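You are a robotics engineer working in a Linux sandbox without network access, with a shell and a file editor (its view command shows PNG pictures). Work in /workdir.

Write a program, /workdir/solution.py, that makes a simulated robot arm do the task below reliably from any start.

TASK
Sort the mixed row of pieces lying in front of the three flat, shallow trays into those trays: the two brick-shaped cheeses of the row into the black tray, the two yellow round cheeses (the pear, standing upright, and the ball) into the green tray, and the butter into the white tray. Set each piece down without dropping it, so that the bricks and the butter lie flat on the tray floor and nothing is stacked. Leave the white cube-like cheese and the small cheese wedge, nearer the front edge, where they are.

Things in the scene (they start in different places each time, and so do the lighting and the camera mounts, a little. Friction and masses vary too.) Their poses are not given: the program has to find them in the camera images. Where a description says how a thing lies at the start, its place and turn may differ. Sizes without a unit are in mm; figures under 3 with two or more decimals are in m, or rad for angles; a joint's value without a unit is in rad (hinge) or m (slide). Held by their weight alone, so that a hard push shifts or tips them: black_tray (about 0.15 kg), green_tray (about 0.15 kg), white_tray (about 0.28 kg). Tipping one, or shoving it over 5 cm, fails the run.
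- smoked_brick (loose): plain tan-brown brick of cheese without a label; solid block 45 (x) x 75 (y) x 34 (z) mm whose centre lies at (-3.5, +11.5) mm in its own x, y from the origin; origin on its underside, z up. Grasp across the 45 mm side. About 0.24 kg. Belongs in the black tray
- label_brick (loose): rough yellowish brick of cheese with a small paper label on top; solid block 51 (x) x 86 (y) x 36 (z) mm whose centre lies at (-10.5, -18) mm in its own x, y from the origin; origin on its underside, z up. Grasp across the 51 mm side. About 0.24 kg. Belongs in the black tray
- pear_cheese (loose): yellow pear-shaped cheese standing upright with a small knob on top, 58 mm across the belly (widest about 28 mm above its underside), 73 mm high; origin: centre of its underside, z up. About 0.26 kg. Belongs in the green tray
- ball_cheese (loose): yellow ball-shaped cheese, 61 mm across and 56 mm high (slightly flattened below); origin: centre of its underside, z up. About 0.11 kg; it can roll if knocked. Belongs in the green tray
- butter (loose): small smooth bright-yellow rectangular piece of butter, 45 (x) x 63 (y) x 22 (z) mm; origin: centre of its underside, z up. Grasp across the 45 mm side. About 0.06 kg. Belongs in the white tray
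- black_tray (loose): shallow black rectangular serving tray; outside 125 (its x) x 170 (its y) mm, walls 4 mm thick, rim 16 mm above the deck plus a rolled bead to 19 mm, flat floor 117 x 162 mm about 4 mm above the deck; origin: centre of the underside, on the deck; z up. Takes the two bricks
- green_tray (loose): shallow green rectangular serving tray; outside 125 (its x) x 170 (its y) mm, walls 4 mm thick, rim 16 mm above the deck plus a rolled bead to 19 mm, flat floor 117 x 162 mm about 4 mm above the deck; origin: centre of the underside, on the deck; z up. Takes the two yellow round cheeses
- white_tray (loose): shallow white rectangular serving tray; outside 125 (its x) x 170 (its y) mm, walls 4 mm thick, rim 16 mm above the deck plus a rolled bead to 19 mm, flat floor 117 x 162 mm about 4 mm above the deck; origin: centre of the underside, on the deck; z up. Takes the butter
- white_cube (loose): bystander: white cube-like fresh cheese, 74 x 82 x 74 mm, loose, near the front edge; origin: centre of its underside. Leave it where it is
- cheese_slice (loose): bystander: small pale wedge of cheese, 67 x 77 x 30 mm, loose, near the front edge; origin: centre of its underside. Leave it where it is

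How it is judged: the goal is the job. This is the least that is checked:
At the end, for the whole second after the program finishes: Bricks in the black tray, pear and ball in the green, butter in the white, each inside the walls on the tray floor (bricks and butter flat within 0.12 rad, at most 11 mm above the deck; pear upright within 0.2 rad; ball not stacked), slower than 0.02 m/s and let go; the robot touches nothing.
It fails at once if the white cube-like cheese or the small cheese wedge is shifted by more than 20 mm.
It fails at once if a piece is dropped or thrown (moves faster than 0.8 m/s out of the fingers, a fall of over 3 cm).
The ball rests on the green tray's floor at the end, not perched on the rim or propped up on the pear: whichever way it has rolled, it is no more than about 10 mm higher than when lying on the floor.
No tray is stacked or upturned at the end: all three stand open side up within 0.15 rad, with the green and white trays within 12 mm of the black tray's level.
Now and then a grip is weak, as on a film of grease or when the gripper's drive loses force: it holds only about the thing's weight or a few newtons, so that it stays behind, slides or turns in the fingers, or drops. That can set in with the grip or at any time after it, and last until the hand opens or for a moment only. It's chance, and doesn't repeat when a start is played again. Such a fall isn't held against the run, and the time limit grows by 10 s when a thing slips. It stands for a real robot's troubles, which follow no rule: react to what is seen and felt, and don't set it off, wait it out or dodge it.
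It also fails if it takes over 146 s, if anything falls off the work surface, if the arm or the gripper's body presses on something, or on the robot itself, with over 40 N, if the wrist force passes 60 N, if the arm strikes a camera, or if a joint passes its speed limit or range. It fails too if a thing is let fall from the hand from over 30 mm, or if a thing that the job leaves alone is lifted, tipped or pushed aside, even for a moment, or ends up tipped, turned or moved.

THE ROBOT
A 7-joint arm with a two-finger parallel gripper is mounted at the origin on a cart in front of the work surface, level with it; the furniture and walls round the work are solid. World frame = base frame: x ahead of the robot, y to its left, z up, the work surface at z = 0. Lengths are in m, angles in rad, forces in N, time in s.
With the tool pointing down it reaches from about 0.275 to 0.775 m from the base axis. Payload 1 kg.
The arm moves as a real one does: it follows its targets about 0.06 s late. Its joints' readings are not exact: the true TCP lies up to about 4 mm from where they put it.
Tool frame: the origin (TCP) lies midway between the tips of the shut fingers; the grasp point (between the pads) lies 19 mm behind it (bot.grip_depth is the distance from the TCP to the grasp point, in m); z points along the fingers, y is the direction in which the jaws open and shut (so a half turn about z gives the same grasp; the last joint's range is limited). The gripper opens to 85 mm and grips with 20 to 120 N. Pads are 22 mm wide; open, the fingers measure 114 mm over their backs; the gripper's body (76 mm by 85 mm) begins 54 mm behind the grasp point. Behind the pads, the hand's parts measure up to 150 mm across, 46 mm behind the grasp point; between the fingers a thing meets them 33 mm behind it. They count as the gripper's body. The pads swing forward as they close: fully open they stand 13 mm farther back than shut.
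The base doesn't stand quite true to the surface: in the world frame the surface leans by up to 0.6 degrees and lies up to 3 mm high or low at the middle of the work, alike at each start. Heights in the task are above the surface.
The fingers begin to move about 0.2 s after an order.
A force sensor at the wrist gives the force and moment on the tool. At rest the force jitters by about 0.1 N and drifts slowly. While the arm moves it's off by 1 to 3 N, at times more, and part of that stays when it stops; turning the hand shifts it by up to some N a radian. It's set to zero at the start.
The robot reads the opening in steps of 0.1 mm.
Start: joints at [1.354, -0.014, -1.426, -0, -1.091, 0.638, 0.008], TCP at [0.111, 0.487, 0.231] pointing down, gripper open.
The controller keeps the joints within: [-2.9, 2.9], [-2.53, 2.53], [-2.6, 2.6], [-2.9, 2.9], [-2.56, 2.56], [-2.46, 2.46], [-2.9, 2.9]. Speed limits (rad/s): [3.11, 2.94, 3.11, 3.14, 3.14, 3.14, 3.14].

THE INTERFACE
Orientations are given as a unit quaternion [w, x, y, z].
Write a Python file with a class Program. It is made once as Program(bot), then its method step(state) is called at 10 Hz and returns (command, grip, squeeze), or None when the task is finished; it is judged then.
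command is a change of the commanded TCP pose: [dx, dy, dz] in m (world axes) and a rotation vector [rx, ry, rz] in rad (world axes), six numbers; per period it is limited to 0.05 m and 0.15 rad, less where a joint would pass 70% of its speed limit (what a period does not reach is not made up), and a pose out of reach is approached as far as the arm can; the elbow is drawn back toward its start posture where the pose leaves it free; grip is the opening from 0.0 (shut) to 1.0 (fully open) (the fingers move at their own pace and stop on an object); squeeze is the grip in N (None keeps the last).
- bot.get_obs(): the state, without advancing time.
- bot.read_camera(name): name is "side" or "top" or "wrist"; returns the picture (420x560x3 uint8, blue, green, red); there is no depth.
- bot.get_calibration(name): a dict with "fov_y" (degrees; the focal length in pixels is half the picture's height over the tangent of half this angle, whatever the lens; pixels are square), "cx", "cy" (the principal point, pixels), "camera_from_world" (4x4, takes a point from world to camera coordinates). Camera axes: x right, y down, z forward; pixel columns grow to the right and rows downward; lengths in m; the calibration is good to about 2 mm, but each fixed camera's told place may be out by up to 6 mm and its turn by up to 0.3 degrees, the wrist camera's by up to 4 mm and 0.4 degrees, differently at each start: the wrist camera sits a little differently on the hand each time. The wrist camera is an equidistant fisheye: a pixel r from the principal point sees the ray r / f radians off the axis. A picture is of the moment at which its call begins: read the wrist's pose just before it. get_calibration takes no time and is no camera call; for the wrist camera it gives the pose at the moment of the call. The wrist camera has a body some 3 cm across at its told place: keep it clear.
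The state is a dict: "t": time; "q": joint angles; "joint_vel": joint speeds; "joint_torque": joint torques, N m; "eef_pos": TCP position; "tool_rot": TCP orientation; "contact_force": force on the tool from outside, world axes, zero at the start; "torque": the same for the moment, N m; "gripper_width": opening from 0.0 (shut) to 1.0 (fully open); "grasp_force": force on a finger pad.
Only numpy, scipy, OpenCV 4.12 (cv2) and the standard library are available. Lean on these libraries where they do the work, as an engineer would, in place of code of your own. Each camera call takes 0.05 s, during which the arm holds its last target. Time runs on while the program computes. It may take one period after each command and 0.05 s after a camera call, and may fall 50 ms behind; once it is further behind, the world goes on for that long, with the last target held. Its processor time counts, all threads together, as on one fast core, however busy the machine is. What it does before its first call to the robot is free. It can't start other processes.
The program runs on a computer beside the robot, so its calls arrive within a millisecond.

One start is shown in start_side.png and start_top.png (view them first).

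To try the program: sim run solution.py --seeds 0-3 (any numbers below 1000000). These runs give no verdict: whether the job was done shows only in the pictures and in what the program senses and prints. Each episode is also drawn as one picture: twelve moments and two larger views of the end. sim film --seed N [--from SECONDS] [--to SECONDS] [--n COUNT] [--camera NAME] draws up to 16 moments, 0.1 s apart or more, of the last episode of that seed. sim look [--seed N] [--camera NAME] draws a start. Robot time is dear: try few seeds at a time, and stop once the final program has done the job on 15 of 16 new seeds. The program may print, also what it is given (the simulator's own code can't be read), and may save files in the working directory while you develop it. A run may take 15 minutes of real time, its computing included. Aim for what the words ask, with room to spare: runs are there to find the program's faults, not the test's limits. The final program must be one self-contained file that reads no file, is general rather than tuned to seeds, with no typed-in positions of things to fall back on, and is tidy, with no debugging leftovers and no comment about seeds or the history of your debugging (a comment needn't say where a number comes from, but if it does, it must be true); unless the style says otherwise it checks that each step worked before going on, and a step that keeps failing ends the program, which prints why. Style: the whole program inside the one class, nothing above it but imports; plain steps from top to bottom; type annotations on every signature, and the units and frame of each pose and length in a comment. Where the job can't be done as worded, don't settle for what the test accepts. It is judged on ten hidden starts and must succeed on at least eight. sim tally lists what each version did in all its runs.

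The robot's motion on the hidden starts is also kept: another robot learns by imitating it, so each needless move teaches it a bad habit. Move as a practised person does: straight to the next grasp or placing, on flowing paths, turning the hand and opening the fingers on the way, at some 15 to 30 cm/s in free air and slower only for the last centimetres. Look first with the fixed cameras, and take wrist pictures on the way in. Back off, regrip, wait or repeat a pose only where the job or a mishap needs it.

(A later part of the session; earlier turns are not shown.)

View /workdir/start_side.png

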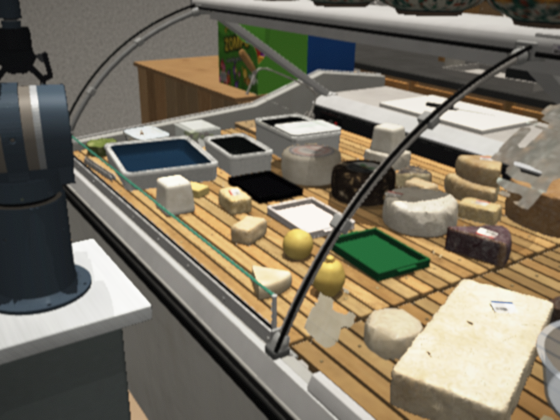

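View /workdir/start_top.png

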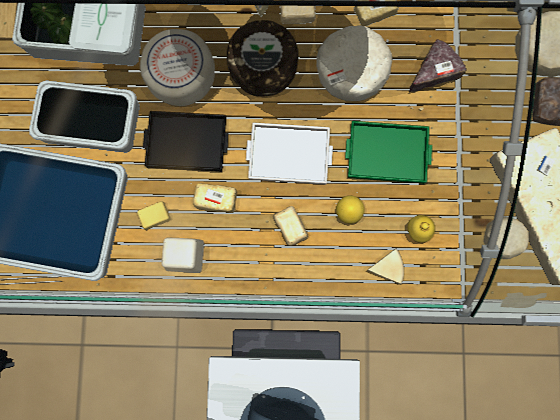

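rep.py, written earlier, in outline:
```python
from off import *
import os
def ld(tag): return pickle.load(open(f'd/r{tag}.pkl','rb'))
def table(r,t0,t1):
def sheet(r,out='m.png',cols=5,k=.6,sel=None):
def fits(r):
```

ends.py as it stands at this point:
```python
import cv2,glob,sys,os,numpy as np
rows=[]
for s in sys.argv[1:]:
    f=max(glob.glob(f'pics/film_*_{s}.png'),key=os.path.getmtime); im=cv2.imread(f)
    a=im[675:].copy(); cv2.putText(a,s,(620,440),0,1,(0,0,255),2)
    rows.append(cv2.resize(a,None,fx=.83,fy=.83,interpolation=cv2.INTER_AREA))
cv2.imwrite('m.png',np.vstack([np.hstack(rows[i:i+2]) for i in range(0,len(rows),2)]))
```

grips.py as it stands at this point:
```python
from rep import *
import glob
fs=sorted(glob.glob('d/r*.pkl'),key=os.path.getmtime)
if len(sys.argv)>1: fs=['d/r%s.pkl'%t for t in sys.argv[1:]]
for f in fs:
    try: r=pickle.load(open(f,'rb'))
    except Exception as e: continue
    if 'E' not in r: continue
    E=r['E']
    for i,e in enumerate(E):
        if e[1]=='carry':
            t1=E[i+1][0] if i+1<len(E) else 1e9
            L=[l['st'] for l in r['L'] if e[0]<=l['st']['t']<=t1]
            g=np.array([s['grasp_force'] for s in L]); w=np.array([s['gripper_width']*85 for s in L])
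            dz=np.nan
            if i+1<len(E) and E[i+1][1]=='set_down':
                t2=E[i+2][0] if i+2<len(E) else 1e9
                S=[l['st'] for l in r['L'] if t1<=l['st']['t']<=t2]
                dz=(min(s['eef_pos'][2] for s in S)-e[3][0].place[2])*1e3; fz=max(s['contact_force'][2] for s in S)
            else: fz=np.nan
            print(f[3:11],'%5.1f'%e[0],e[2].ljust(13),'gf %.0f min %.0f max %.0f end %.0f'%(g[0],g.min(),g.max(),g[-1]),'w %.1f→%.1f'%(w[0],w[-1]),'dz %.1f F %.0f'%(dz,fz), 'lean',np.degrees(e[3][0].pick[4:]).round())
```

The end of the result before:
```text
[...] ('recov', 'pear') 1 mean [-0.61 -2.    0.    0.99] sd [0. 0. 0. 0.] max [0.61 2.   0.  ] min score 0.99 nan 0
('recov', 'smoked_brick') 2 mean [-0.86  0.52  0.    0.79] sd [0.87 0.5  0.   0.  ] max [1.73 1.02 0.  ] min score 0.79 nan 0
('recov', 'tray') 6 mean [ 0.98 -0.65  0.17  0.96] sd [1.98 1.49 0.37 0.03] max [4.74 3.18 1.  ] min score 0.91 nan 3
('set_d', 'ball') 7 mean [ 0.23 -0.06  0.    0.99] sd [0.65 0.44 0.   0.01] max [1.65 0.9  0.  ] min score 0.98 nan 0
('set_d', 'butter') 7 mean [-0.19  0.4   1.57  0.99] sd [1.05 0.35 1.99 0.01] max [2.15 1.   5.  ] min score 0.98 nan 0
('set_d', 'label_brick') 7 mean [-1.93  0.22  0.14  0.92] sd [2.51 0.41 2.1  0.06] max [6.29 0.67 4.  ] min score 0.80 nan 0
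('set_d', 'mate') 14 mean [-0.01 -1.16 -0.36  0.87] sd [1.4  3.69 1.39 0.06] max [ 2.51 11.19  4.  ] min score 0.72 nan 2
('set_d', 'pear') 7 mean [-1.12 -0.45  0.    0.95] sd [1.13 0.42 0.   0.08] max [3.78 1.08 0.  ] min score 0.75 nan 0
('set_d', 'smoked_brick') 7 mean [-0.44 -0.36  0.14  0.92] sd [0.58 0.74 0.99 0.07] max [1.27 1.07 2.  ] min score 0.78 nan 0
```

```bash
cd /workdir && export OMP_NUM_THREADS=1 && awk 'length>120' solution.py; cp solution.py v5.py; cat solution.py wrap.txt > dev.py; sim run dev.py --seeds 104 | grep -v drawn; python3 -c "
from rep import *
r=ld('87671383'); fits(r); table(r,2.4,7)" | cut -c1-150
```

```text
seed 104: ran (38.39 s, 0.39 s of it while the program computed)
  peaks (forces smoothed over 0.04 s; joint_speed as a share of its limit): {'wrist_N': 22.95, 'joint_speed': 0.5}
  printed:
    tag 87671383
    All five pieces are in their trays after 36.9 s
1 run
2.4 reach lab label_brick [-1.4  7.9  0. ] 7.0 0.63
2.4 reach lab label_brick [ 0.5 -2.6  0. ] -8.0 0.70
2.4 reach lab label_brick [11.  -0.5  0. ] 2.0 0.61
8.2 carry lab black_tray [-1.2 -6.4  0. ] 0.0 0.93
8.2 carry lab label_brick [-4.8  0.7  0. ] -5.0 0.88
10.5 set_down  label_brick [-2.   0.6  0. ] -4.0 0.97
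11.9 reach smo smoked_brick [1.2 1.3 0. ] -5.0 0.95
14.9 carry smo black_tray [-0.7 -0.7  0. ] -1.0 0.96
14.9 carry smo smoked_brick [-0.3 -0.2  0. ] -1.0 0.73
16.7 set_down  smoked_brick [-0.5 -1.4  0. ] -0.0 0.92
17.8 reach bal ball [-1.6 -2.4  0. ] 0.0 1.00
20.4 carry bal green_tray [-1.3 -4.5  0. ] 0.0 0.99
20.4 carry bal ball [-1.1 -1.2  0. ] -0.0 0.98
24.6 set_down  ball [-0.6  0.3  0. ] 0.0 0.99
25.4 reach pea pear [-2.2  2.5  0. ] 0.0 0.99
28.0 carry pea green_tray [0.7 1.8 0. ] 0.0 0.98
28.0 carry pea pear [-1.  -0.5  0. ] -0.0 0.96
29.9 set_down  pear [-1.5 -0.6  0. ] 0.0 0.98
29.9 set_down  ball [-0.1  0.3  0. ] 0.0 0.93
31.6 reach but butter [ 1.7 -0.3  0. ] 0.0 0.95
34.6 carry but white_tray [-1.7  3.1  0. ] 0.0 0.98
34.6 carry but butter [-0.9 -0.8  0. ] 4.0 0.99
36.5 set_down  butter [-0.8 -0.4  0. ] 2.0 0.99
2.54 reach label_br [437.9 307.7  84.8] [456.  303.6  69.7] F [-0.8  0.1  0.6] M [0.02 0.05 0.  ] w 71.0 gf 0.0 cpu 0.097
2.64 reach label_br [449.4 304.7  77.1] [466.1 303.5  61.6] F [ 0.3 -0.2  0.5] M [-0.01  0.    0.  ] w 71.0 gf 0.0 cpu 0.001
2.74 reach label_br [460.5 302.6  66.9] [470.  304.2  55.1] F [-0.6 -0.6  0.3] M [-0.02  0.   -0.01] w 71.0 gf 0.0 cpu 0.001
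2.84 reach label_br [468.4 303.   58.5] [470.  304.2  49.3] F [ 0.7 -0.6  0.6] M [-0.01 -0.04  0.  ] w 71.0 gf 0.0 cpu 0.000
2.94 reach label_br [470.8 304.   52.6] [470.  304.2  44.2] F [-0.2 -0.4 -0.9] M [-0.02  0.01 -0.  ] w 71.0 gf 0.0 cpu 0.000
3.04 reach label_br [473.  305.4  50.3] [470.  304.2  40.2] F [ 0.1 -0.1  0. ] M [ 0.01 -0.01 -0.  ] w 71.0 gf 0.0 cpu 0.000
3.14 reach label_br [472.6 305.2  45.8] [470.  304.2  37.6] F [-0.7  0.   0.3] M [-0.01 -0.01 -0.  ] w 71.0 gf 0.0 cpu 0.002
3.24 reach label_br [471.2 304.3  40.8] [470.  304.2  36.9] F [-0.   0.1  0.3] M [-0.01  0.    0.  ] w 71.0 gf 0.0 cpu 0.000
3.34 reach label_br [470.6 304.   38.1] [470.  304.2  35.1] F [-0. -0. -0.] M [-0.01  0.    0.01] w 71.0 gf 0.0 cpu 0.000
3.44 reach label_br [470.8 304.4  37.3] [470.  304.2  33.5] F [ 0.2  0.2 -0. ] M [-0.   -0.01  0.  ] w 71.0 gf 0.0 cpu 0.000
3.54 reach label_br [470.9 304.4  35.7] [470.  304.2  31.9] F [ 0.4  0.5 -0.2] M [-0. -0.  0.] w 71.0 gf 0.0 cpu 0.000
3.64 reach label_br [470.5 304.2  33.6] [470.  304.2  30.4] F [ 0.1  0.3 -0. ] M [-0.01 -0.    0.  ] w 71.0 gf 0.0 cpu 0.003
3.74 reach label_br [470.4 304.1  31.8] [470.  304.2  29. ] F [0.1 0.2 0.2] M [-0. -0.  0.] w 71.0 gf 0.0 cpu 0.000
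3.84 reach label_br [470.4 304.1  30.3] [470.  304.2  27.7] F [-0.   0.1  0.1] M [-0. -0. -0.] w 71.0 gf 0.0 cpu 0.000
3.94 reach label_br [470.4 304.1  29. ] [470.  304.2  26.5] F [-0.1  0.  -0.2] M [-0.   -0.01  0.01] w 71.0 gf 0.0 cpu 0.002
4.04 reach label_br [470.3 304.3  27.7] [470.  304.2  25.3] F [-0.  -0.1 -0.1] M [-0. -0. -0.] w 71.0 gf 0.0 cpu 0.000
4.14 reach label_br [470.2 304.4  26.5] [470.  304.2  24.2] F [-0.  -0.1 -0.2] M [-0.01 -0.   -0.  ] w 71.0 gf 0.0 cpu 0.000
4.24 reach label_br [470.1 304.5  25.4] [470.  304.2  23.2] F [-0.1  0.1  0.3] M [-0. -0.  0.] w 71.0 gf 0.0 cpu 0.000
4.34 reach label_br [470.1 304.5  24.3] [470.  304.2  22.2] F [-0.2 -0.1  0. ] M [-0.    0.   -0.01] w 71.0 gf 0.0 cpu 0.000
4.44 reach label_br [470.1 304.5  23.3] [470.  304.2  21.2] F [-0.  -0.2 -0. ] M [-0.01 -0.   -0.  ] w 71.0 gf 0.0 cpu 0.000
4.54 reach label_br [470.  304.7  22.3] [470.  304.2  20.2] F [-0.2  0.   0.1] M [-0. -0. -0.] w 71.0 gf 0.0 cpu 0.000
4.64 reach label_br [470.  304.7  21.3] [470.  304.2  19.2] F [0.1 0.1 0.1] M [-0.01 -0.01 -0.  ] w 71.0 gf 0.0 cpu 0.000
4.74 reach label_br [470.  304.7  20.3] [470.  304.2  18.2] F [-0.   0.3  0.1] M [-0.01 -0.01 -0.  ] w 71.0 gf 0.0 cpu 0.000
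4.84 reach label_br [470.  304.7  19.3] [470.  304.2  17.2] F [ 0.1 -0.1  0.3] M [-0.  0.  0.] w 71.0 gf 0.0 cpu 0.000
4.94 reach label_br [470.  304.7  18.3] [470.  304.2  16.2] F [-0.  -0.   0.2] M [-0.   -0.01 -0.  ] w 71.0 gf 0.0 cpu 0.002
5.04 reach label_br [470.  304.7  17.3] [470.  304.2  15.2] F [ 0.1 -0.  -0.1] M [-0.  0.  0.] w 71.0 gf 0.0 cpu 0.000
5.14 reach label_br [470.  304.7  16.3] [470.  304.2  14.2] F [-0.1  0.2  0.1] M [-0.01 -0.    0.  ] w 71.0 gf 0.0 cpu 0.000
5.24 reach label_br [470.  304.7  15.3] [470.  304.2  13.2] F [-0.2 -0.1  0.2] M [-0.01 -0.01  0.  ] w 71.0 gf 0.0 cpu 0.000
5.34 reach label_br [470.  304.7  14.3] [470.  304.2  12.2] F [-0.3 -0.1  0.1] M [-0. -0.  0.] w 71.0 gf 0.0 cpu 0.002
5.44 reach label_br [470.  304.7  13.3] [470.  304.2  11.2] F [ 0.1 -0.1  0.1] M [-0.01 -0.   -0.  ] w 71.0 gf 0.0 cpu 0.000
5.54 reach label_br [470.  304.7  12.3] [470.  304.2  10.2] F [ 0.2 -0.  -0.2] M [-0.   -0.01  0.01] w 71.0 gf 0.0 cpu 0.002
5.64 reach label_br [470.  304.7  11.3] [470.  304.2   9.2] F [ 0.  -0.   0.3] M [-0.01 -0.   -0.  ] w 71.0 gf 0.0 cpu 0.000
5.74 reach label_br [470.  304.7  10.3] [470.  304.2   8.2] F [ 0.3 -0.2  0.1] M [-0. -0.  0.] w 71.0 gf 0.0 cpu 0.002
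5.84 reach label_br [470.  304.7   9.3] [470.  304.2   7.2] F [ 0.3 -0.   0.4] M [-0.01 -0.    0.  ] w 71.0 gf 0.0 cpu 0.000
5.94 reach label_br [470.  304.7   8.3] [470.  304.2   9.6] F [-0.2 -0.   0.2] M [-0.   -0.    0.01] w 71.0 gf 0.0 cpu 0.000
6.04 reach label_br [469.9 304.6   7.9] [470.  304.2  11.9] F [ 0.2  0.2 -0.1] M [-0.   -0.01 -0.  ] w 71.0 gf 0.0 cpu 0.002
6.14 grasp label_br [469.9 304.6   7.9] [470.  304.2  11.9] F [0.1 0.1 0.5] M [-0.   -0.02  0.  ] w 71.0 gf 0.0 cpu 0.000
6.24 grasp label_br [469.1 304.1   7.8] [470.  304.2  11.9] F [-0.3  0.1 -0.1] M [-0.01 -0.    0.  ] w 71.0 gf 0.0 cpu 0.000
6.34 grasp label_br [468.6 303.8   8.4] [470.  304.2  11.9] F [ 0.3  0.3 -0.1] M [-0.01 -0.    0.  ] w 71.0 gf 0.0 cpu 0.000
6.44 grasp label_br [468.6 303.8   9.5] [470.  304.2  11.9] F [-0.1 -0.   0.2] M [-0.01 -0.   -0.  ] w 58.0 gf 0.0 cpu 0.000
6.54 grasp label_br [468.9 304.   10.7] [470.  304.2  11.9] F [ 0.2  0.3 -1.1] M [ 0.03 -0.03  0.  ] w 51.2 gf 31.3 cpu 0.000
6.64 carry label_br [469.1 304.1  11.1] [470.  304.2  15.9] F [-0.1  0.1 -2. ] M [ 0.01 -0.01  0.  ] w 51.2 gf 31.3 cpu 0.008
6.74 carry label_br [468.8 303.9  12.5] [470.  304.2  26. ] F [-0.1  0.5 -2.7] M [-0.    0.01  0.  ] w 51.2 gf 31.3 cpu 0.001
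6.84 carry label_br [468.4 303.7  18.9] [470.  304.2  39.5] F [-0.  -0.5 -2.7] M [0.   0.01 0.  ] w 51.2 gf 31.3 cpu 0.000
6.94 carry label_br [469.1 304.1  31.7] [470.8 303.9  53.6] F [ 0.8  0.3 -2.6] M [0.01 0.   0.  ] w 51.2 gf 31.3 cpu 0.001
```

```bash
cd /workdir && sim run solution.py --seeds 200-203 | grep -v drawn | tee b1.txt; if ! grep -qi "stopped" b1.txt; then sim run solution.py --seeds 204-207 | grep -v drawn; python3 ends.py 200 201 202 203 204 205 206 207; else python3 ends.py 200 201 202 203; fi
```

View /workdir/m.png

```text
seed 200: ran (35.75 s, 0.4 s of it while the program computed)
  peaks (forces smoothed over 0.04 s; joint_speed as a share of its limit): {'wrist_N': 53.27, 'joint_speed': 0.48}
  printed:
    5.5 s, label_brick: put down as the grip went weak
    All five pieces are in their trays after 34.5 s
seed 201: ran (32.85 s, 0.5 s of it while the program computed)
  peaks (forces smoothed over 0.04 s; joint_speed as a share of its limit): {'wrist_N': 23.41, 'joint_speed': 0.41}
  printed:
    All five pieces are in their trays after 31.6 s
seed 202: ran (34.18 s, 0.53 s of it while the program computed)
  peaks (forces smoothed over 0.04 s; joint_speed as a share of its limit): {'wrist_N': 29.18, 'joint_speed': 0.51}
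  printed:
    All five pieces are in their trays after 32.9 s
seed 203: ran (37.97 s, 0.42 s of it while the program computed)
  peaks (forces smoothed over 0.04 s; joint_speed as a share of its limit): {'wrist_N': 21.35, 'joint_speed': 0.53}
  printed:
    All five pieces are in their trays after 36.7 s
4 run
seed 204: ran (43.08 s, 0.53 s of it while the program computed)
  peaks (forces smoothed over 0.04 s; joint_speed as a share of its limit): {'wrist_N': 23.41, 'joint_speed': 0.47}
  printed:
    4.5 s, pear: put down as the grip went weak
    17.3 s, butter: put down as the grip went weak
    All five pieces are in their trays after 41.8 s
seed 205: ran (40.32 s, 0.57 s of it while the program computed)
  peaks (forces smoothed over 0.04 s; joint_speed as a share of its limit): {'wrist_N': 25.15, 'joint_speed': 0.47}
  printed:
    All five pieces are in their trays after 39.0 s
seed 206: ran (36.5 s, 0.55 s of it while the program computed)
  peaks (forces smoothed over 0.04 s; joint_speed as a share of its limit): {'wrist_N': 24.51, 'joint_speed': 0.47}
  printed:
    All five pieces are in their trays after 35.2 s
seed 207: ran (35.9 s, 0.45 s of it while the program computed)
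  peaks (forces smoothed over 0.04 s; joint_speed as a share of its limit): {'wrist_N': 21.75, 'joint_speed': 0.44}
  printed:
    19.6 s, ball: pear has rolled or toppled
    All five pieces are in their trays after 34.6 s
4 run
```

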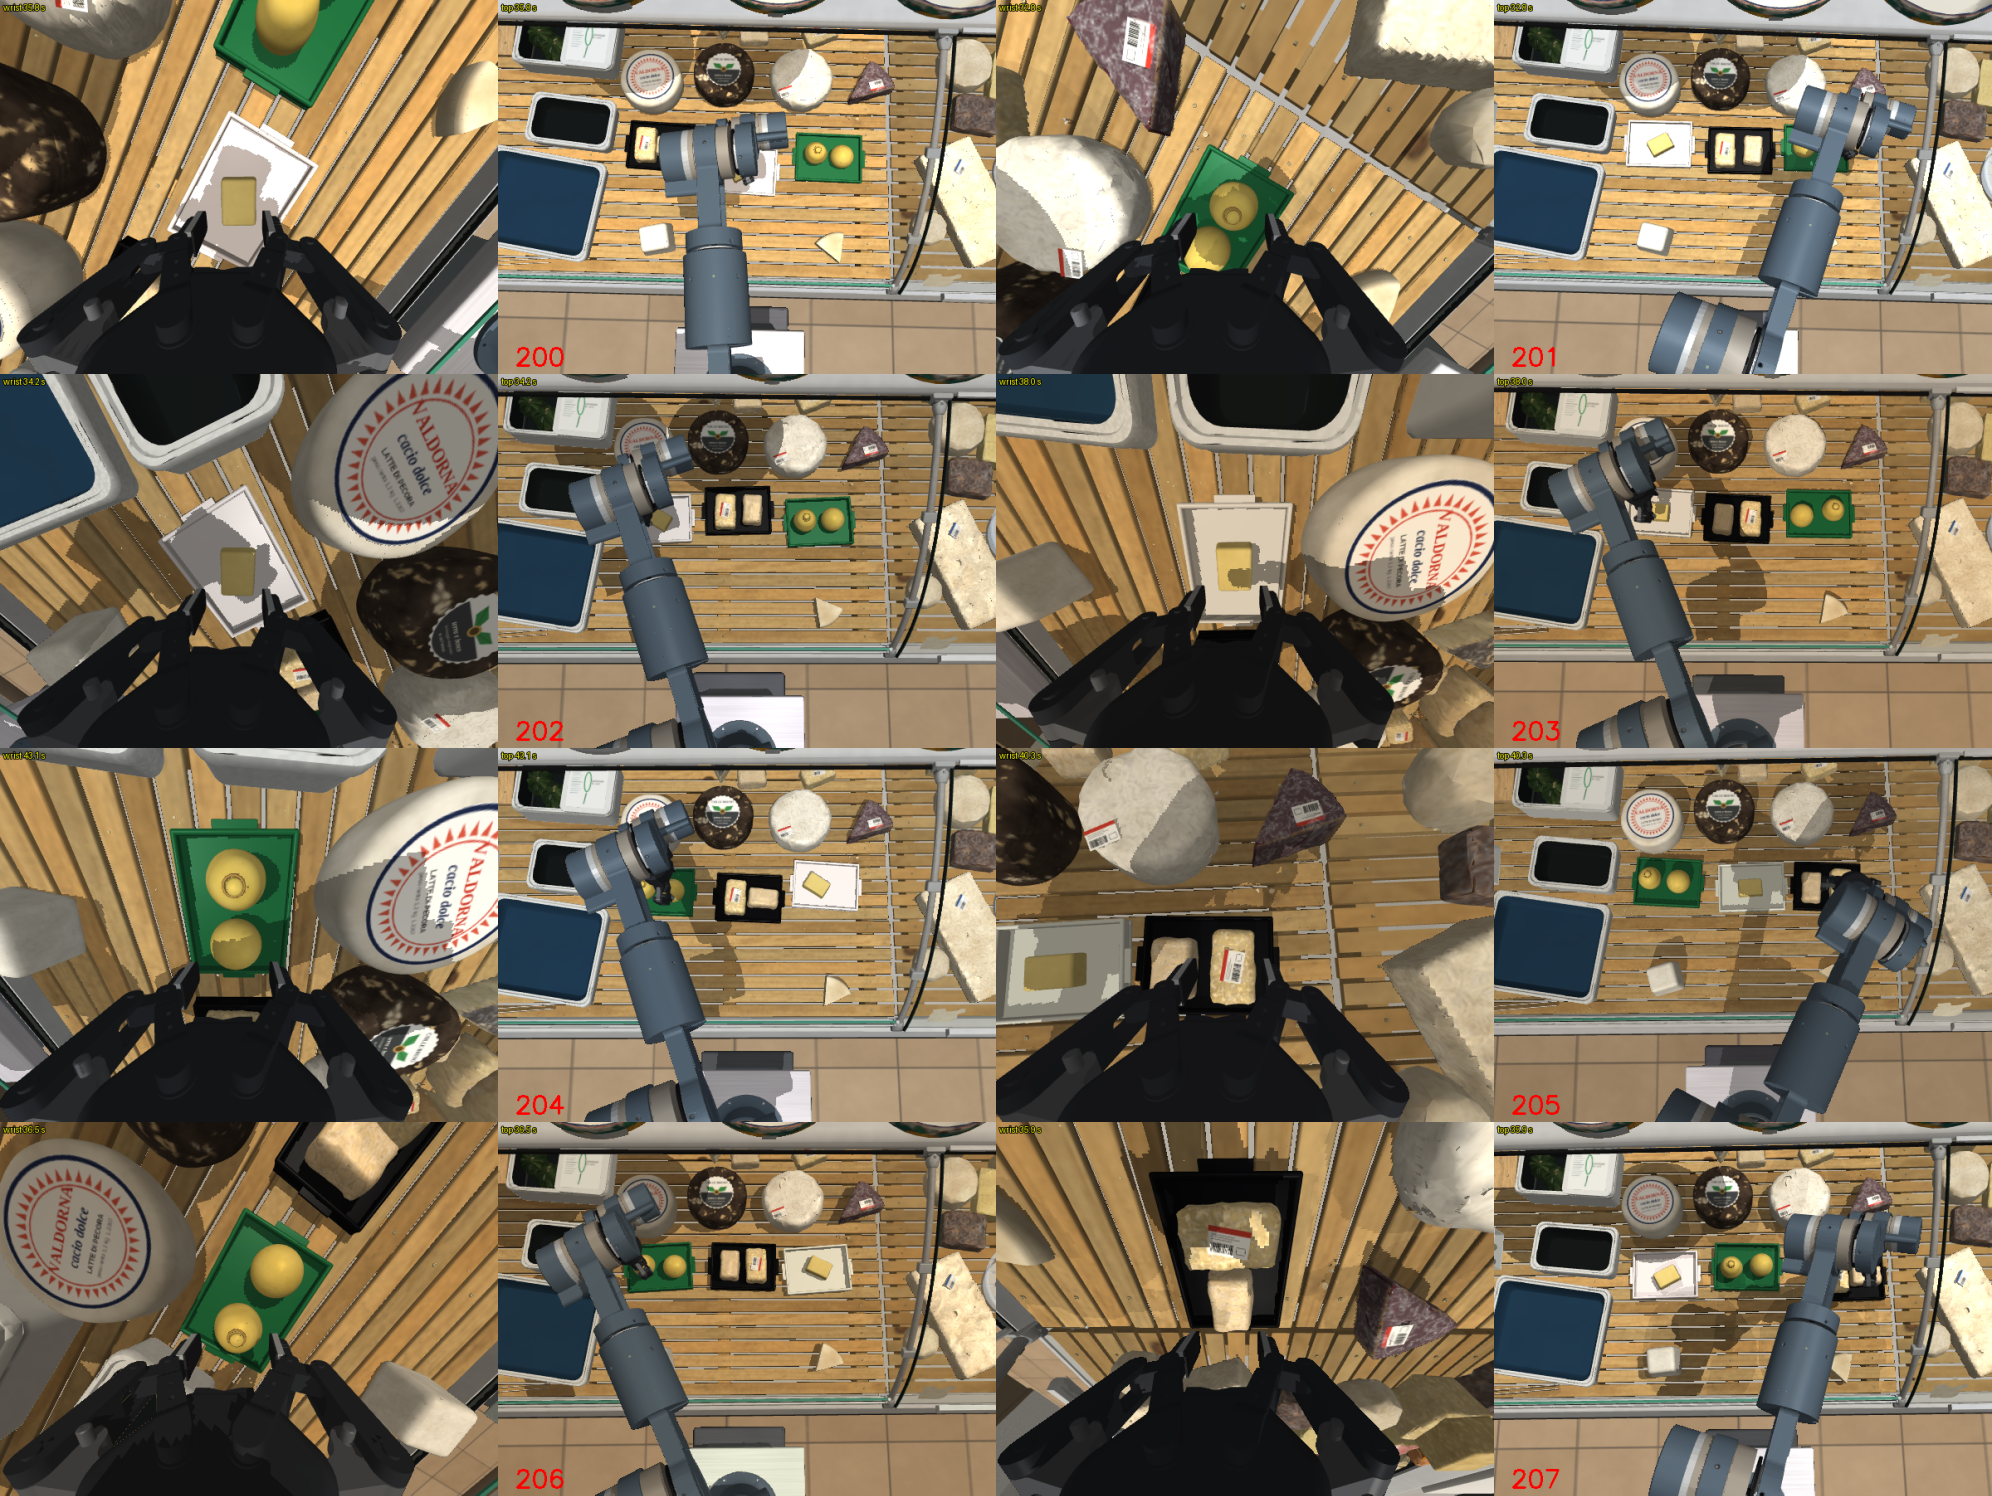

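```bash
cd /workdir && export OMP_NUM_THREADS=1 && sim film --seed 200 --from 3.2 --to 6.2 --n 16 --camera wrist
```

```text
picture: /workdir/pics/part_2_200.png
```

View /workdir/pics/part_2_200.png

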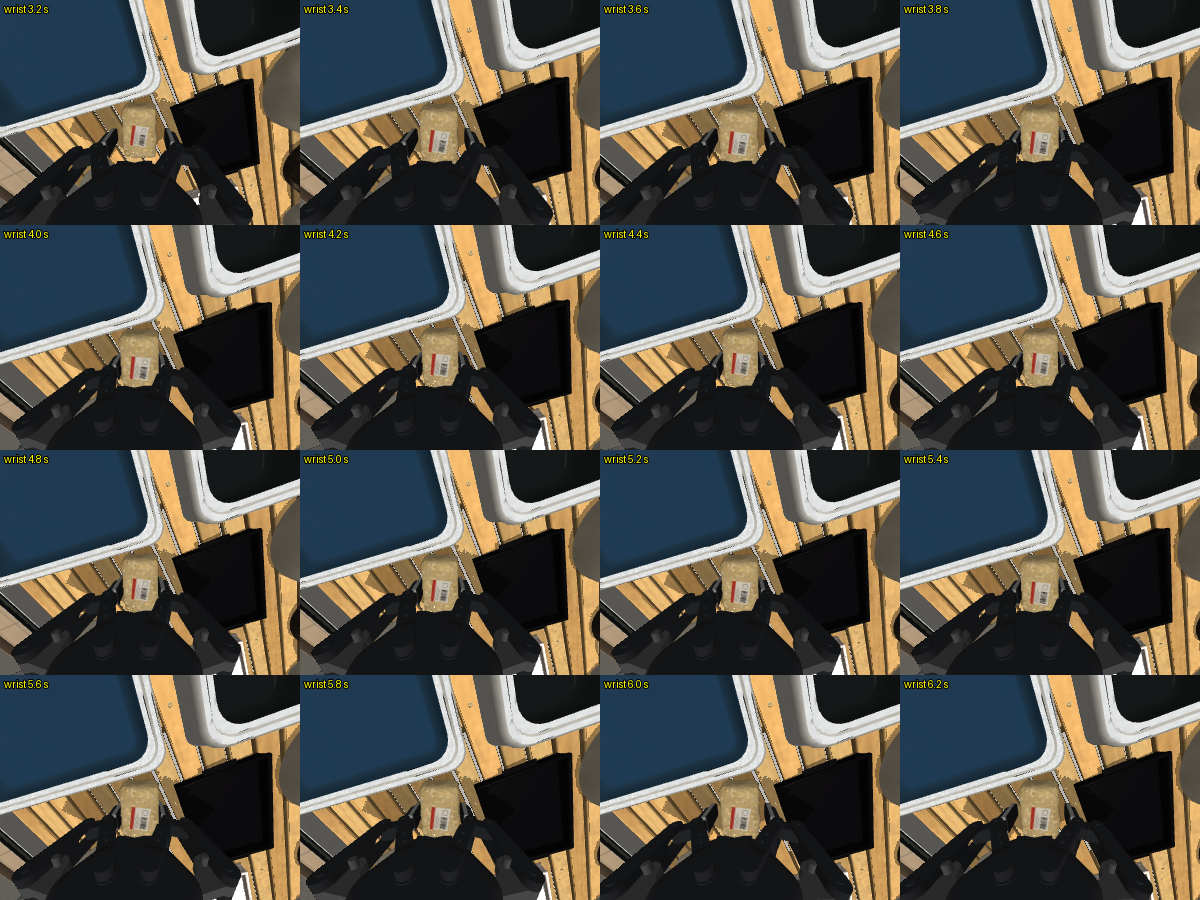

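```bash
cd /workdir && export OMP_NUM_THREADS=1 && cat solution.py wrap.txt > dev.py; sim run dev.py --seeds 200 | grep -v drawn | tee o.txt; T=$(grep -o 'tag [0-9]*' o.txt | cut -c5-); python3 -c "
from rep import *
r=ld('$T')
F=[np.linalg.norm(l['st']['contact_force']) for l in r['L']]; i=np.argmax(F); t=r['L'][i]['st']['t']; table(r,t-1.2,t+.8)
print()
for tag,a,b in (('73765098',23.3,25.4),('30501938',9.9,12),('30501938',21.4,23.4),('05910980',22.6,24.4),('31113417',18,20.4)): table(ld(tag),a,b); print()
" | cut -c1-150; python3 grips.py $T
```

```text
seed 200: ran (33.27 s, 0.37 s of it while the program computed)
  peaks (forces smoothed over 0.04 s; joint_speed as a share of its limit): {'wrist_N': 27.9, 'joint_speed': 0.49}
  printed:
    tag 84735304
    All five pieces are in their trays after 31.8 s
1 run
20.97 reach ball     [449.4 -18.5 102.4] [432.1 -39.3  88.3] F [0.8 0.6 0.1] M [ 0.16 -0.14  0.  ] w 81.0 gf 0.0 cpu 0.024
21.07 reach ball     [439.6 -31.3  96.6] [427.5 -45.9  78.1] F [-0.6 -0.4  0.1] M [ 0.08 -0.05  0.  ] w 81.0 gf 0.0 cpu 0.002
21.17 reach ball     [431.1 -41.   87. ] [426.5 -47.5  66. ] F [ 0.5  0.4 -0.1] M [ 0.1  -0.06  0.  ] w 81.0 gf 0.0 cpu 0.000
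21.27 reach ball     [426.7 -46.1  76.2] [426.5 -47.5  53.1] F [-0.6 -0.6  0.9] M [ 0.08 -0.03  0.  ] w 81.0 gf 0.0 cpu 0.000
21.37 reach ball     [428.  -46.7  64.1] [426.5 -47.5  40.3] F [-0.3 -0.4  0.5] M [ 0.1  -0.07  0.01] w 81.0 gf 0.0 cpu 0.000
21.47 reach ball     [427.8 -46.7  49.6] [426.5 -47.5  28.5] F [-0.1  0.1  0.5] M [ 0.11 -0.07  0.  ] w 81.0 gf 0.0 cpu 0.000
21.57 reach ball     [426.7 -46.8  35.6] [426.5 -47.5  18.9] F [-0.2 -0.1 -0.2] M [ 0.12 -0.07  0.  ] w 81.0 gf 0.0 cpu 0.000
21.67 reach ball     [426.1 -46.9  24. ] [426.5 -47.5  12.4] F [-0.1 -0.  -0.1] M [ 0.12 -0.07  0.  ] w 81.0 gf 0.0 cpu 0.001
21.77 grasp ball     [426.  -46.9  15.6] [426.5 -47.5   9.9] F [-0.5 -0.8 -0.6] M [ 0.12 -0.06  0.  ] w 81.0 gf 0.0 cpu 0.000
21.87 grasp ball     [426.  -46.9  11. ] [426.5 -47.5   9.9] F [-0.2 -0.2 -0.2] M [ 0.11 -0.07  0.  ] w 81.0 gf 0.0 cpu 0.000
21.97 grasp ball     [426.3 -47.   10.1] [426.5 -47.5   9.9] F [-0.  -0.1  0.2] M [ 0.12 -0.08  0.01] w 81.0 gf 0.0 cpu 0.000
22.07 grasp ball     [426.5 -47.2  10.1] [426.5 -47.5   9.9] F [-0.1  0.   0.2] M [ 0.11 -0.07  0.01] w 68.6 gf 0.0 cpu 0.000
22.17 grasp ball     [426.7 -47.2  10.3] [426.5 -47.5   9.9] F [-2.3  3.8 28.9] M [-0.09  0.83 -0.16] w 57.5 gf 27.9 cpu 0.000
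22.27 carry ball     [426.7 -47.2  10.3] [426.5 -47.5  13.9] F [-2.9  5.5 27.5] M [ 0.17  0.85 -0.19] w 57.5 gf 27.6 cpu 0.014
22.37 carry ball     [426.7 -47.2  10.5] [426.5 -47.5  24. ] F [-1.4  3.4 11.4] M [ 0.3   0.28 -0.09] w 57.5 gf 29.4 cpu 0.000
22.47 carry ball     [425.  -47.5  13.3] [426.5 -47.5  37.4] F [-0.3  0.1 -2.8] M [ 0.18 -0.13  0.  ] w 57.3 gf 32.3 cpu 0.000
22.57 carry ball     [422.2 -48.3  24.8] [427.9 -49.3  51.5] F [-0.8 -0.5 -2.6] M [ 0.16 -0.06 -0.01] w 57.3 gf 32.3 cpu 0.000
22.67 carry ball     [425.9 -48.9  42.3] [433.5 -56.5  63.4] F [ 0.1 -0.3 -1.9] M [ 0.16 -0.1   0.01] w 57.3 gf 32.3 cpu 0.000
22.77 carry ball     [431.3 -52.3  58.5] [442.6 -68.2  70.3] F [ 0.5  0.1 -0.5] M [ 0.19 -0.08 -0.  ] w 57.3 gf 32.3 cpu 0.001
22.87 carry ball     [439.4 -60.8  71.1] [454.7 -83.8  71.1] F [ 0.3 -0.1 -1.4] M [ 0.18 -0.1   0.01] w 57.3 gf 32.3 cpu 0.000
22.97 carry ball     [449.8 -73.5  77.3] [ 469.  -102.2   71.1] F [-0.9  0.5 -1.5] M [ 0.18 -0.08 -0.  ] w 57.3 gf 32.3 cpu 0.000

23.33 grasp smoked_b [ 469.5 -292.8   11.6] [ 469.6 -293.3   11.4] F [0.9 0.7 0.3] M [ 0.08  0.01 -0.01] w 65.0 gf 0.0 cpu 0.000
23.43 grasp smoked_b [ 469.6 -292.8   11.6] [ 469.6 -293.3   11.4] F [0.4 0.7 0.1] M [ 0.09  0.   -0.01] w 52.0 gf 0.0 cpu 0.001
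23.53 grasp smoked_b [ 469.9 -293.1   11.8] [ 469.6 -293.3   11.4] F [-1.3  3.1 12.1] M [ 0.33  0.16 -0.02] w 44.9 gf 33.9 cpu 0.000
23.63 carry smoked_b [ 469.9 -293.1   11.8] [ 469.6 -293.3   15.4] F [-0.9  2.4 11. ] M [ 0.25  0.18 -0.02] w 44.9 gf 33.7 cpu 0.013
23.73 carry smoked_b [ 469.9 -293.1   11.7] [ 469.6 -293.3   25.6] F [1.2 0.8 1.7] M [ 0.12 -0.16 -0.  ] w 44.9 gf 32.6 cpu 0.001
23.83 carry smoked_b [ 467.7 -292.    13.9] [ 469.6 -293.3   33. ] F [ 1.4  0.6 -1.4] M [ 0.11 -0.08 -0.01] w 45.2 gf 12.9 cpu 0.010
23.93 carry smoked_b [ 466.4 -291.7   24. ] [ 469.6 -293.3   32.5] F [-0.1  0.2 -1.6] M [ 0.09  0.09 -0.02] w 45.2 gf 9.1 cpu 0.000
24.03 carry smoked_b [ 470.1 -293.8   33.5] [ 469.6 -293.3   26.3] F [1.2 0.9 0.6] M [ 0.08  0.01 -0.01] w 44.9 gf 7.5 cpu 0.000
24.13 carry smoked_b [ 470.7 -294.1   34.3] [ 469.6 -293.3   19.9] F [1.5 0.7 1.4] M [ 0.07 -0.14  0.01] w 44.2 gf 12.3 cpu 0.000
24.23 carry smoked_b [ 472.  -294.7   30.7] [ 469.6 -293.3   14.5] F [-0.6  0.4  3.2] M [-0.02  0.26 -0.03] w 44.3 gf 26.2 cpu 0.000
24.33 carry smoked_b [ 472.1 -294.5   22.3] [ 469.6 -293.3   11.6] F [1.8 1.2 1.1] M [ 0.12 -0.22  0.01] w 45.1 gf 12.9 cpu 0.000
24.43 carry smoked_b [ 470.1 -293.2   14.8] [ 469.6 -293.3   11.4] F [2.1 0.8 0.4] M [ 0.13 -0.26  0.01] w 45.2 gf 12.5 cpu 0.000
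24.53 recover smoked [ 469.4 -292.8   11.8] [ 469.6 -293.3   11.8] F [1.4 0.9 0.9] M [ 0.14 -0.27  0.01] w 45.2 gf 12.4 cpu 0.001
24.63 recover smoked [ 469.4 -292.8   11.8] [ 469.6 -293.3   11.8] F [1.  1.1 0.2] M [ 0.18 -0.17  0.01] w 45.2 gf 12.3 cpu 0.000
24.73 recover smoked [ 469.4 -292.8   11.7] [ 469.6 -293.3   11.8] F [1.2 1.1 0.4] M [ 0.19 -0.15  0.02] w 45.2 gf 12.3 cpu 0.000
24.83 recover smoked [ 469.3 -292.8   11.7] [ 469.6 -293.3   11.8] F [0.7 0.8 0. ] M [ 0.09 -0.01 -0.01] w 58.3 gf 0.0 cpu 0.000
24.93 reach smoked_b [ 469.3 -292.8   11.7] [ 469.9 -293.    11.7] F [ 0.6  0.8 -0.1] M [ 0.08 -0.01 -0.  ] w 65.0 gf 0.0 cpu 0.076
25.13 reach smoked_b [ 469.3 -292.8   11.7] [ 471.1 -291.8   11.6] F [1.  1.  0.1] M [ 0.09 -0.   -0.01] w 65.0 gf 0.0 cpu 0.024
25.23 reach smoked_b [ 468.4 -292.6   11. ] [ 471.3 -291.6   11.6] F [0.9 1.1 0.5] M [ 0.07  0.01 -0.01] w 65.0 gf 0.0 cpu 0.000
25.33 grasp smoked_b [ 468.9 -291.8   10.3] [ 471.4 -291.5   11.6] F [ 1.1  0.7 -0.4] M [ 0.08 -0.03 -0.01] w 65.0 gf 0.0 cpu 0.000

9.91 grasp label_br [475.4 165.4  13.7] [475.2 165.2  13.4] F [ 0.2 -0.1  0.1] M [-0.15 -0.    0.01] w 58.0 gf 0.0 cpu 0.000
10.01 grasp label_br [475.7 165.5  13.8] [475.2 165.2  13.4] F [-3.3 -3.8 16.8] M [-0.15  0.65  0.14] w 50.5 gf 34.0 cpu 0.000
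10.11 carry label_br [475.7 165.5  13.8] [475.2 165.2  17.3] F [-3.  -3.4 16.9] M [-0.13  0.61  0.14] w 50.5 gf 34.0 cpu 0.008
10.21 carry label_br [475.7 165.5  13.7] [475.2 165.2  27.4] F [ 0.3 -0.3 -0.4] M [-0.15 -0.11  0.01] w 50.3 gf 32.0 cpu 0.000
10.31 carry label_br [473.6 165.5  16.6] [475.2 165.2  34.8] F [ 0.4  0.  -1.9] M [-0.2  -0.16 -0.  ] w 50.7 gf 12.3 cpu 0.021
10.41 carry label_br [471.6 165.9  26.5] [475.2 165.2  34.3] F [-1.2 -0.  -0.8] M [-0.19  0.1   0.04] w 50.7 gf 8.7 cpu 0.000
10.51 carry label_br [475.4 166.8  35.3] [475.2 165.2  28.1] F [ 0.  -0.2  0.4] M [-0.15 -0.01  0.01] w 50.5 gf 7.9 cpu 0.000
10.61 carry label_br [476.1 166.9  36. ] [475.2 165.2  21.7] F [-0.4 -0.2  1.2] M [-0.12  0.01  0.01] w 50.2 gf 12.0 cpu 0.000
10.71 carry label_br [477.8 167.   32.1] [475.2 165.2  16.4] F [-1.3 -0.1  2.6] M [-0.11  0.22  0.06] w 50.2 gf 18.5 cpu 0.000
10.81 carry label_br [478.1 166.5  23.8] [475.2 165.2  13.5] F [2.1 0.1 1. ] M [-0.11 -0.24 -0.05] w 50.6 gf 12.8 cpu 0.000
10.91 carry label_br [476.  165.9  16.7] [475.2 165.2  13.4] F [ 0.4 -0.3  0.9] M [-0.14 -0.27 -0.02] w 50.7 gf 12.2 cpu 0.000
11.01 recover label_ [475.1 165.6  13.8] [475.2 165.2  13.8] F [ 1.2 -0.4  0.9] M [-0.13 -0.3  -0.03] w 50.7 gf 12.1 cpu 0.000
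11.11 recover label_ [475.1 165.6  13.8] [475.2 165.2  13.8] F [ 0.7 -0.3  0.5] M [-0.15 -0.21 -0.02] w 50.7 gf 12.0 cpu 0.000
11.21 recover label_ [475.1 165.6  13.8] [475.2 165.2  13.8] F [ 0.9 -0.3  0.4] M [-0.15 -0.21 -0.02] w 50.7 gf 12.0 cpu 0.000
11.31 recover label_ [475.1 165.6  13.8] [475.2 165.2  13.8] F [ 0.1 -0.3  0.3] M [-0.16 -0.01  0.01] w 63.7 gf 0.0 cpu 0.000
11.41 recover label_ [475.1 165.6  13.8] [475.2 165.2  13.8] F [ 0.2 -0.1  0.4] M [-0.16 -0.02  0.01] w 71.0 gf 0.0 cpu 0.059
11.56 reach pear     [475.3 165.6  13.8] [475.2 165.2  17.9] F [ 0.1 -0.2  0.1] M [-0.16 -0.01  0.01] w 71.0 gf 0.0 cpu 0.031
11.66 reach pear     [475.1 165.5  14. ] [475.2 165.2  28.7] F [ 0.  -0.3 -0. ] M [-0.16 -0.02  0.01] w 71.0 gf 0.0 cpu 0.000
11.76 reach pear     [472.4 164.9  18. ] [475.2 165.2  44.1] F [-0.5 -0.6 -1.2] M [-0.17  0.01  0.01] w 71.0 gf 0.0 cpu 0.000
11.86 reach pear     [470.8 164.7  30.9] [475.2 165.2  62. ] F [-0.8 -1.3 -0.4] M [-0.18  0.01  0.02] w 71.0 gf 0.0 cpu 0.000
11.96 reach pear     [473.7 165.3  51.1] [474.6 162.2  80.1] F [-0.2 -0.2 -0.1] M [-0.15 -0.01  0.01] w 71.0 gf 0.0 cpu 0.000

21.46 grasp smoked_b [ 475.3 -159.5   11.3] [ 475.2 -159.4   11. ] F [-2.8  1.3 19.7] M [0.17 0.38 0.03] w 45.1 gf 32.2 cpu 0.000
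21.56 carry smoked_b [ 475.3 -159.5   11.3] [ 475.2 -159.4   14.9] F [-3.   1.2 18.5] M [0.12 0.41 0.02] w 45.1 gf 32.1 cpu 0.004
21.66 carry smoked_b [ 475.3 -159.5   11.2] [ 475.2 -159.4   24.3] F [ 0.1 -0.2  1.8] M [-0.05 -0.08  0.01] w 44.8 gf 36.3 cpu 0.000
21.76 carry smoked_b [ 473.  -158.8   13.5] [ 475.2 -159.4   31.2] F [ 0.5 -0.7 -2.3] M [-0.02 -0.09  0.01] w 45.1 gf 22.1 cpu 0.007
21.86 carry smoked_b [ 471.8 -158.3   23. ] [ 475.2 -159.4   30.5] F [-0.3  0.  -1.1] M [0.01 0.09 0.01] w 45.1 gf 16.1 cpu 0.000
21.96 carry smoked_b [ 475.6 -159.6   31.4] [ 475.2 -159.4   24.5] F [ 0.7 -0.4 -0. ] M [-0.02 -0.03  0.  ] w 44.9 gf 13.0 cpu 0.001
22.06 carry smoked_b [ 476.2 -159.8   32.1] [ 475.2 -159.4   18.4] F [-0.1  0.1  2.6] M [-0.01 -0.    0.01] w 44.4 gf 21.2 cpu 0.000
22.16 carry smoked_b [ 477.7 -160.3   28.7] [ 475.2 -159.4   13.5] F [-1.3  0.4  3.5] M [ 0.05  0.31 -0.  ] w 44.6 gf 28.4 cpu 0.000
22.26 carry smoked_b [ 478.  -160.3   20.9] [ 475.2 -159.4   11.1] F [ 1.7 -0.   3.3] M [-0.06 -0.27  0.  ] w 44.8 gf 25.1 cpu 0.000
22.36 carry smoked_b [ 476.5 -159.6   14.3] [ 475.2 -159.4   11. ] F [1.4 0.1 2.1] M [-0.08 -0.3   0.01] w 45.1 gf 21.8 cpu 0.000
22.46 recover smoked [ 475.4 -159.2   11.7] [ 475.2 -159.4   11.7] F [ 1.8 -0.5  2.2] M [-0.09 -0.39  0.01] w 45.1 gf 21.6 cpu 0.000
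22.56 recover smoked [ 475.4 -159.2   11.6] [ 475.2 -159.4   11.7] F [ 1.5 -0.2  1.5] M [-0.06 -0.32  0.02] w 45.1 gf 21.5 cpu 0.000
22.66 recover smoked [ 475.4 -159.2   11.7] [ 475.2 -159.4   11.7] F [ 1.2 -0.4  1.4] M [-0.06 -0.31  0.02] w 45.1 gf 21.5 cpu 0.002
22.76 recover smoked [ 475.4 -159.2   11.6] [ 475.2 -159.4   11.7] F [ 0.3 -0.4  0.5] M [-0.02 -0.01  0.01] w 58.2 gf 0.0 cpu 0.001
22.86 reach smoked_b [ 475.4 -159.2   11.6] [ 474.8 -159.1   11.5] F [0.3 0.1 0. ] M [-0.02 -0.02  0.01] w 65.0 gf 0.0 cpu 0.065
23.06 reach smoked_b [ 475.2 -159.1   11.5] [ 474.4 -158.8   11.5] F [ 0.5 -0.1 -0. ] M [-0.02 -0.02  0.01] w 65.0 gf 0.0 cpu 0.022
23.16 reach smoked_b [ 474.2 -158.6   10.6] [ 474.4 -158.9   11.5] F [-0.4 -0.  -0.2] M [-0.02 -0.01  0.01] w 65.0 gf 0.0 cpu 0.000
23.26 grasp smoked_b [ 473.5 -158.2   10.1] [ 474.3 -158.9   11.5] F [-0.2 -0.1 -0.1] M [-0.02 -0.    0.01] w 65.0 gf 0.0 cpu 0.000
23.36 grasp smoked_b [ 473.8 -158.3   10.7] [ 474.3 -158.9   11.5] F [ 0.2 -0.2  0.2] M [-0.02 -0.    0.  ] w 65.0 gf 0.0 cpu 0.000

22.69 grasp pear     [ 464.7 -283.7   12.7] [ 464.6 -283.9   12.3] F [-1.7  1.4 27.3] M [ 0.06  0.48 -0.06] w 54.8 gf 27.7 cpu 0.000
22.79 carry pear     [ 464.7 -283.8   12.7] [ 464.6 -283.9   16.2] F [-1.7  2.3 24.1] M [ 0.29  0.48 -0.08] w 54.8 gf 27.4 cpu 0.010
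22.89 carry pear     [ 464.6 -283.7   12.5] [ 464.6 -283.9   25.7] F [-0.1 -1.1 -1.2] M [ 0.07 -0.04 -0.02] w 54.6 gf 30.7 cpu 0.000
22.99 carry pear     [ 463.1 -283.1   14.8] [ 464.6 -283.9   32.6] F [-0.9 -1.4 -1.8] M [ 0.01 -0.09 -0.  ] w 55.1 gf 11.6 cpu 0.005
23.09 carry pear     [ 461.5 -282.7   24.1] [ 464.6 -283.9   32. ] F [-1.5 -1.6 -0.7] M [ 0.01  0.03 -0.02] w 55.1 gf 9.6 cpu 0.000
23.19 carry pear     [ 464.8 -284.4   32.8] [ 464.6 -283.9   26. ] F [-1.  -1.3  3.7] M [ 0.04 -0.01 -0.02] w 53.9 gf 10.1 cpu 0.000
23.29 carry pear     [ 465.6 -284.8   33.7] [ 464.6 -283.9   19.8] F [-1.  -0.4  5.6] M [ 0.09  0.08 -0.03] w 53.3 gf 13.0 cpu 0.000
23.39 recover pear   [ 466.7 -285.3   31.2] [ 464.6 -283.9   14.2] F [-2.9  0.5 12.5] M [ 0.15  0.51 -0.09] w 53.3 gf 29.8 cpu 0.000
23.49 recover pear   [ 467.5 -285.4   25. ] [ 464.6 -283.9   11.6] F [-0.7 -0.8  2.7] M [ 0.03  0.08 -0.02] w 54.8 gf 13.8 cpu 0.000
23.59 recover pear   [ 466.6 -284.8   17.7] [ 464.6 -283.9   11.6] F [ 1.  -2.1  1.4] M [-0.09 -0.13  0.  ] w 55.1 gf 13.1 cpu 0.000
23.69 recover pear   [ 464.4 -283.6   13.5] [ 464.6 -283.9   11.6] F [-1.6 -2.  -0.1] M [-0.01 -0.   -0.02] w 67.9 gf 0.0 cpu 0.000
23.79 reach pear     [ 464.5 -283.7   13. ] [ 465.2 -284.4   12.3] F [-0.7 -1.8  0.4] M [-0.01 -0.02 -0.02] w 77.9 gf 0.0 cpu 0.086
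23.99 reach pear     [ 464.8 -283.8   12.8] [ 466.5 -285.3   12.3] F [-0.7 -1.9  0.3] M [-0.01 -0.02 -0.01] w 77.9 gf 0.0 cpu 0.037
24.09 reach pear     [ 464.5 -283.9   11.5] [ 466.4 -285.3   12.3] F [-0.8 -1.7  0.1] M [-0.01 -0.01 -0.02] w 77.9 gf 0.0 cpu 0.000
24.19 grasp pear     [ 464.8 -284.3   10.4] [ 466.4 -285.3   12.3] F [-0.7 -1.9 -0. ] M [-0.01 -0.02 -0.01] w 77.9 gf 0.0 cpu 0.000
24.29 grasp pear     [ 465.2 -284.6   11.1] [ 466.4 -285.3   12.3] F [-0.5 -1.9  0. ] M [-0.01 -0.02 -0.01] w 77.9 gf 0.0 cpu 0.000
24.39 grasp pear     [ 465.7 -284.8   11.7] [ 466.4 -285.3   12.3] F [-0.7 -1.8  0.2] M [-0.01 -0.02 -0.01] w 77.9 gf 0.0 cpu 0.000

18.05 carry ball     [460.6 139.   10.9] [460.2 138.8  24.5] F [-2.  -0.2 12.7] M [-0.13  0.46 -0.04] w 57.6 gf 29.3 cpu 0.000
18.15 carry ball     [459.  138.2  13.4] [460.2 138.8  38. ] F [ 0.5 -0.7 -2.3] M [0.09 0.03 0.01] w 57.5 gf 32.3 cpu 0.000
18.25 carry ball     [456.2 136.5  24.2] [460.2 138.8  36.3] F [ 0.1 -1.  -1.7] M [0.03 0.07 0.01] w 58.2 gf 14.7 cpu 0.005
18.35 carry ball     [461.6 138.5  38.1] [460.2 138.8  34.8] F [ 1.4 -0.1  1.1] M [ 0.08 -0.05  0.02] w 56.6 gf 36.5 cpu 0.000
18.45 carry ball     [462.6 139.   39.4] [460.2 138.8  33.3] F [ 0.6 -0.6 -0.8] M [0.08 0.01 0.01] w 56.6 gf 36.5 cpu 0.000
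18.55 carry ball     [462.6 139.   39.2] [460.2 138.8  31.9] F [ 0.1 -0.7 -0.9] M [0.05 0.05 0.01] w 56.6 gf 36.6 cpu 0.000
18.65 carry ball     [462.3 138.9  37.2] [460.2 138.8  30.6] F [ 0.5 -1.3 -1.1] M [0.05 0.03 0.01] w 56.6 gf 36.6 cpu 0.000
18.75 carry ball     [461.1 139.   33.9] [460.2 138.8  29.4] F [ 0.6 -0.3 -0.8] M [0.07 0.04 0.  ] w 56.6 gf 36.6 cpu 0.000
18.85 carry ball     [460.4 138.8  31.3] [460.2 138.8  28.3] F [ 0.1 -0.5 -0.8] M [0.07 0.04 0.  ] w 56.6 gf 36.6 cpu 0.000
18.95 carry ball     [460.3 138.9  29.7] [460.2 138.8  27.2] F [ 0.2 -0.5 -0.8] M [0.07 0.04 0.01] w 56.6 gf 36.5 cpu 0.000
19.05 carry ball     [460.3 139.   28.4] [460.2 138.8  26.2] F [ 0.1 -1.  -1. ] M [0.07 0.04 0.01] w 56.6 gf 36.5 cpu 0.002
19.15 carry ball     [460.3 139.1  27.3] [460.2 138.8  25.2] F [ 0.8 -0.7 -0.7] M [0.07 0.04 0.01] w 56.6 gf 36.5 cpu 0.000
19.25 carry ball     [460.3 139.1  26.2] [460.2 138.8  24.2] F [ 0.2 -0.7 -1.1] M [0.07 0.04 0.  ] w 56.6 gf 36.5 cpu 0.000
19.35 carry ball     [460.2 139.1  25.2] [460.2 138.8  23.2] F [ 0.4 -0.5 -1.2] M [0.07 0.03 0.01] w 56.6 gf 36.5 cpu 0.000
19.45 carry ball     [460.2 139.1  24.1] [460.2 138.8  22.2] F [ 0.4 -0.5 -1. ] M [0.07 0.04 0.01] w 56.6 gf 36.5 cpu 0.002
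19.55 carry ball     [460.2 139.2  23.1] [460.2 138.8  21.2] F [ 0.2 -1.  -1.4] M [0.08 0.04 0.01] w 56.6 gf 36.5 cpu 0.000
19.65 carry ball     [460.2 139.2  22.1] [460.2 138.8  20.2] F [ 0.2 -1.  -1.4] M [0.07 0.04 0.  ] w 56.6 gf 36.5 cpu 0.000
19.75 carry ball     [460.2 139.2  21.1] [460.2 138.8  19.2] F [ 0.2 -0.8 -1.1] M [0.07 0.04 0.01] w 56.6 gf 36.5 cpu 0.000
19.85 carry ball     [460.2 139.3  20.1] [460.2 138.8  18.2] F [ 0.3 -0.7 -0.8] M [0.07 0.05 0.01] w 56.6 gf 36.5 cpu 0.000
19.95 carry ball     [460.2 139.3  19.1] [460.2 138.8  17.2] F [ 0.5 -0.8 -1. ] M [ 0.07  0.04 -0.  ] w 56.6 gf 36.5 cpu 0.000
20.05 recover ball   [460.2 139.3  18.5] [460.2 138.8  18.5] F [-0.8 -2.  11.3] M [-0.47  0.35 -0.02] w 56.6 gf 37.7 cpu 0.001
20.15 recover ball   [460.2 139.3  18.5] [460.2 138.8  18.5] F [-1.2 -2.4 12.4] M [-0.55  0.42 -0.02] w 56.6 gf 37.9 cpu 0.000
20.25 recover ball   [460.2 139.3  18.4] [460.2 138.8  18.5] F [-1.2 -2.3 12.6] M [-0.56  0.41 -0.02] w 56.6 gf 37.9 cpu 0.001
20.35 recover ball   [460.2 139.4  18.4] [460.2 138.8  18.5] F [ 0.6 -0.5  0.5] M [0.05 0.01 0.01] w 69.5 gf 0.0 cpu 0.000

84735304   3.9 label_brick   gf 34 min 32 max 34 end 32 w 50.5→50.5 dz 0.2 F 12 lean [-0. -0.]
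84735304   9.7 pear          gf 28 min 28 max 32 end 32 w 55.1→54.8 dz 0.1 F 13 lean [-0.  0.]
84735304  15.7 smoked_brick  gf 33 min 31 max 33 end 31 w 44.9→44.9 dz 0.6 F 16 lean [0. 0.]
84735304  22.3 ball          gf 28 min 28 max 32 end 32 w 57.5→57.3 dz 0.5 F 10 lean [-10.   6.]
84735304  27.9 butter        gf 33 min 31 max 33 end 31 w 44.3→44.3 dz 0.4 F 17 lean [-6. -2.]
```

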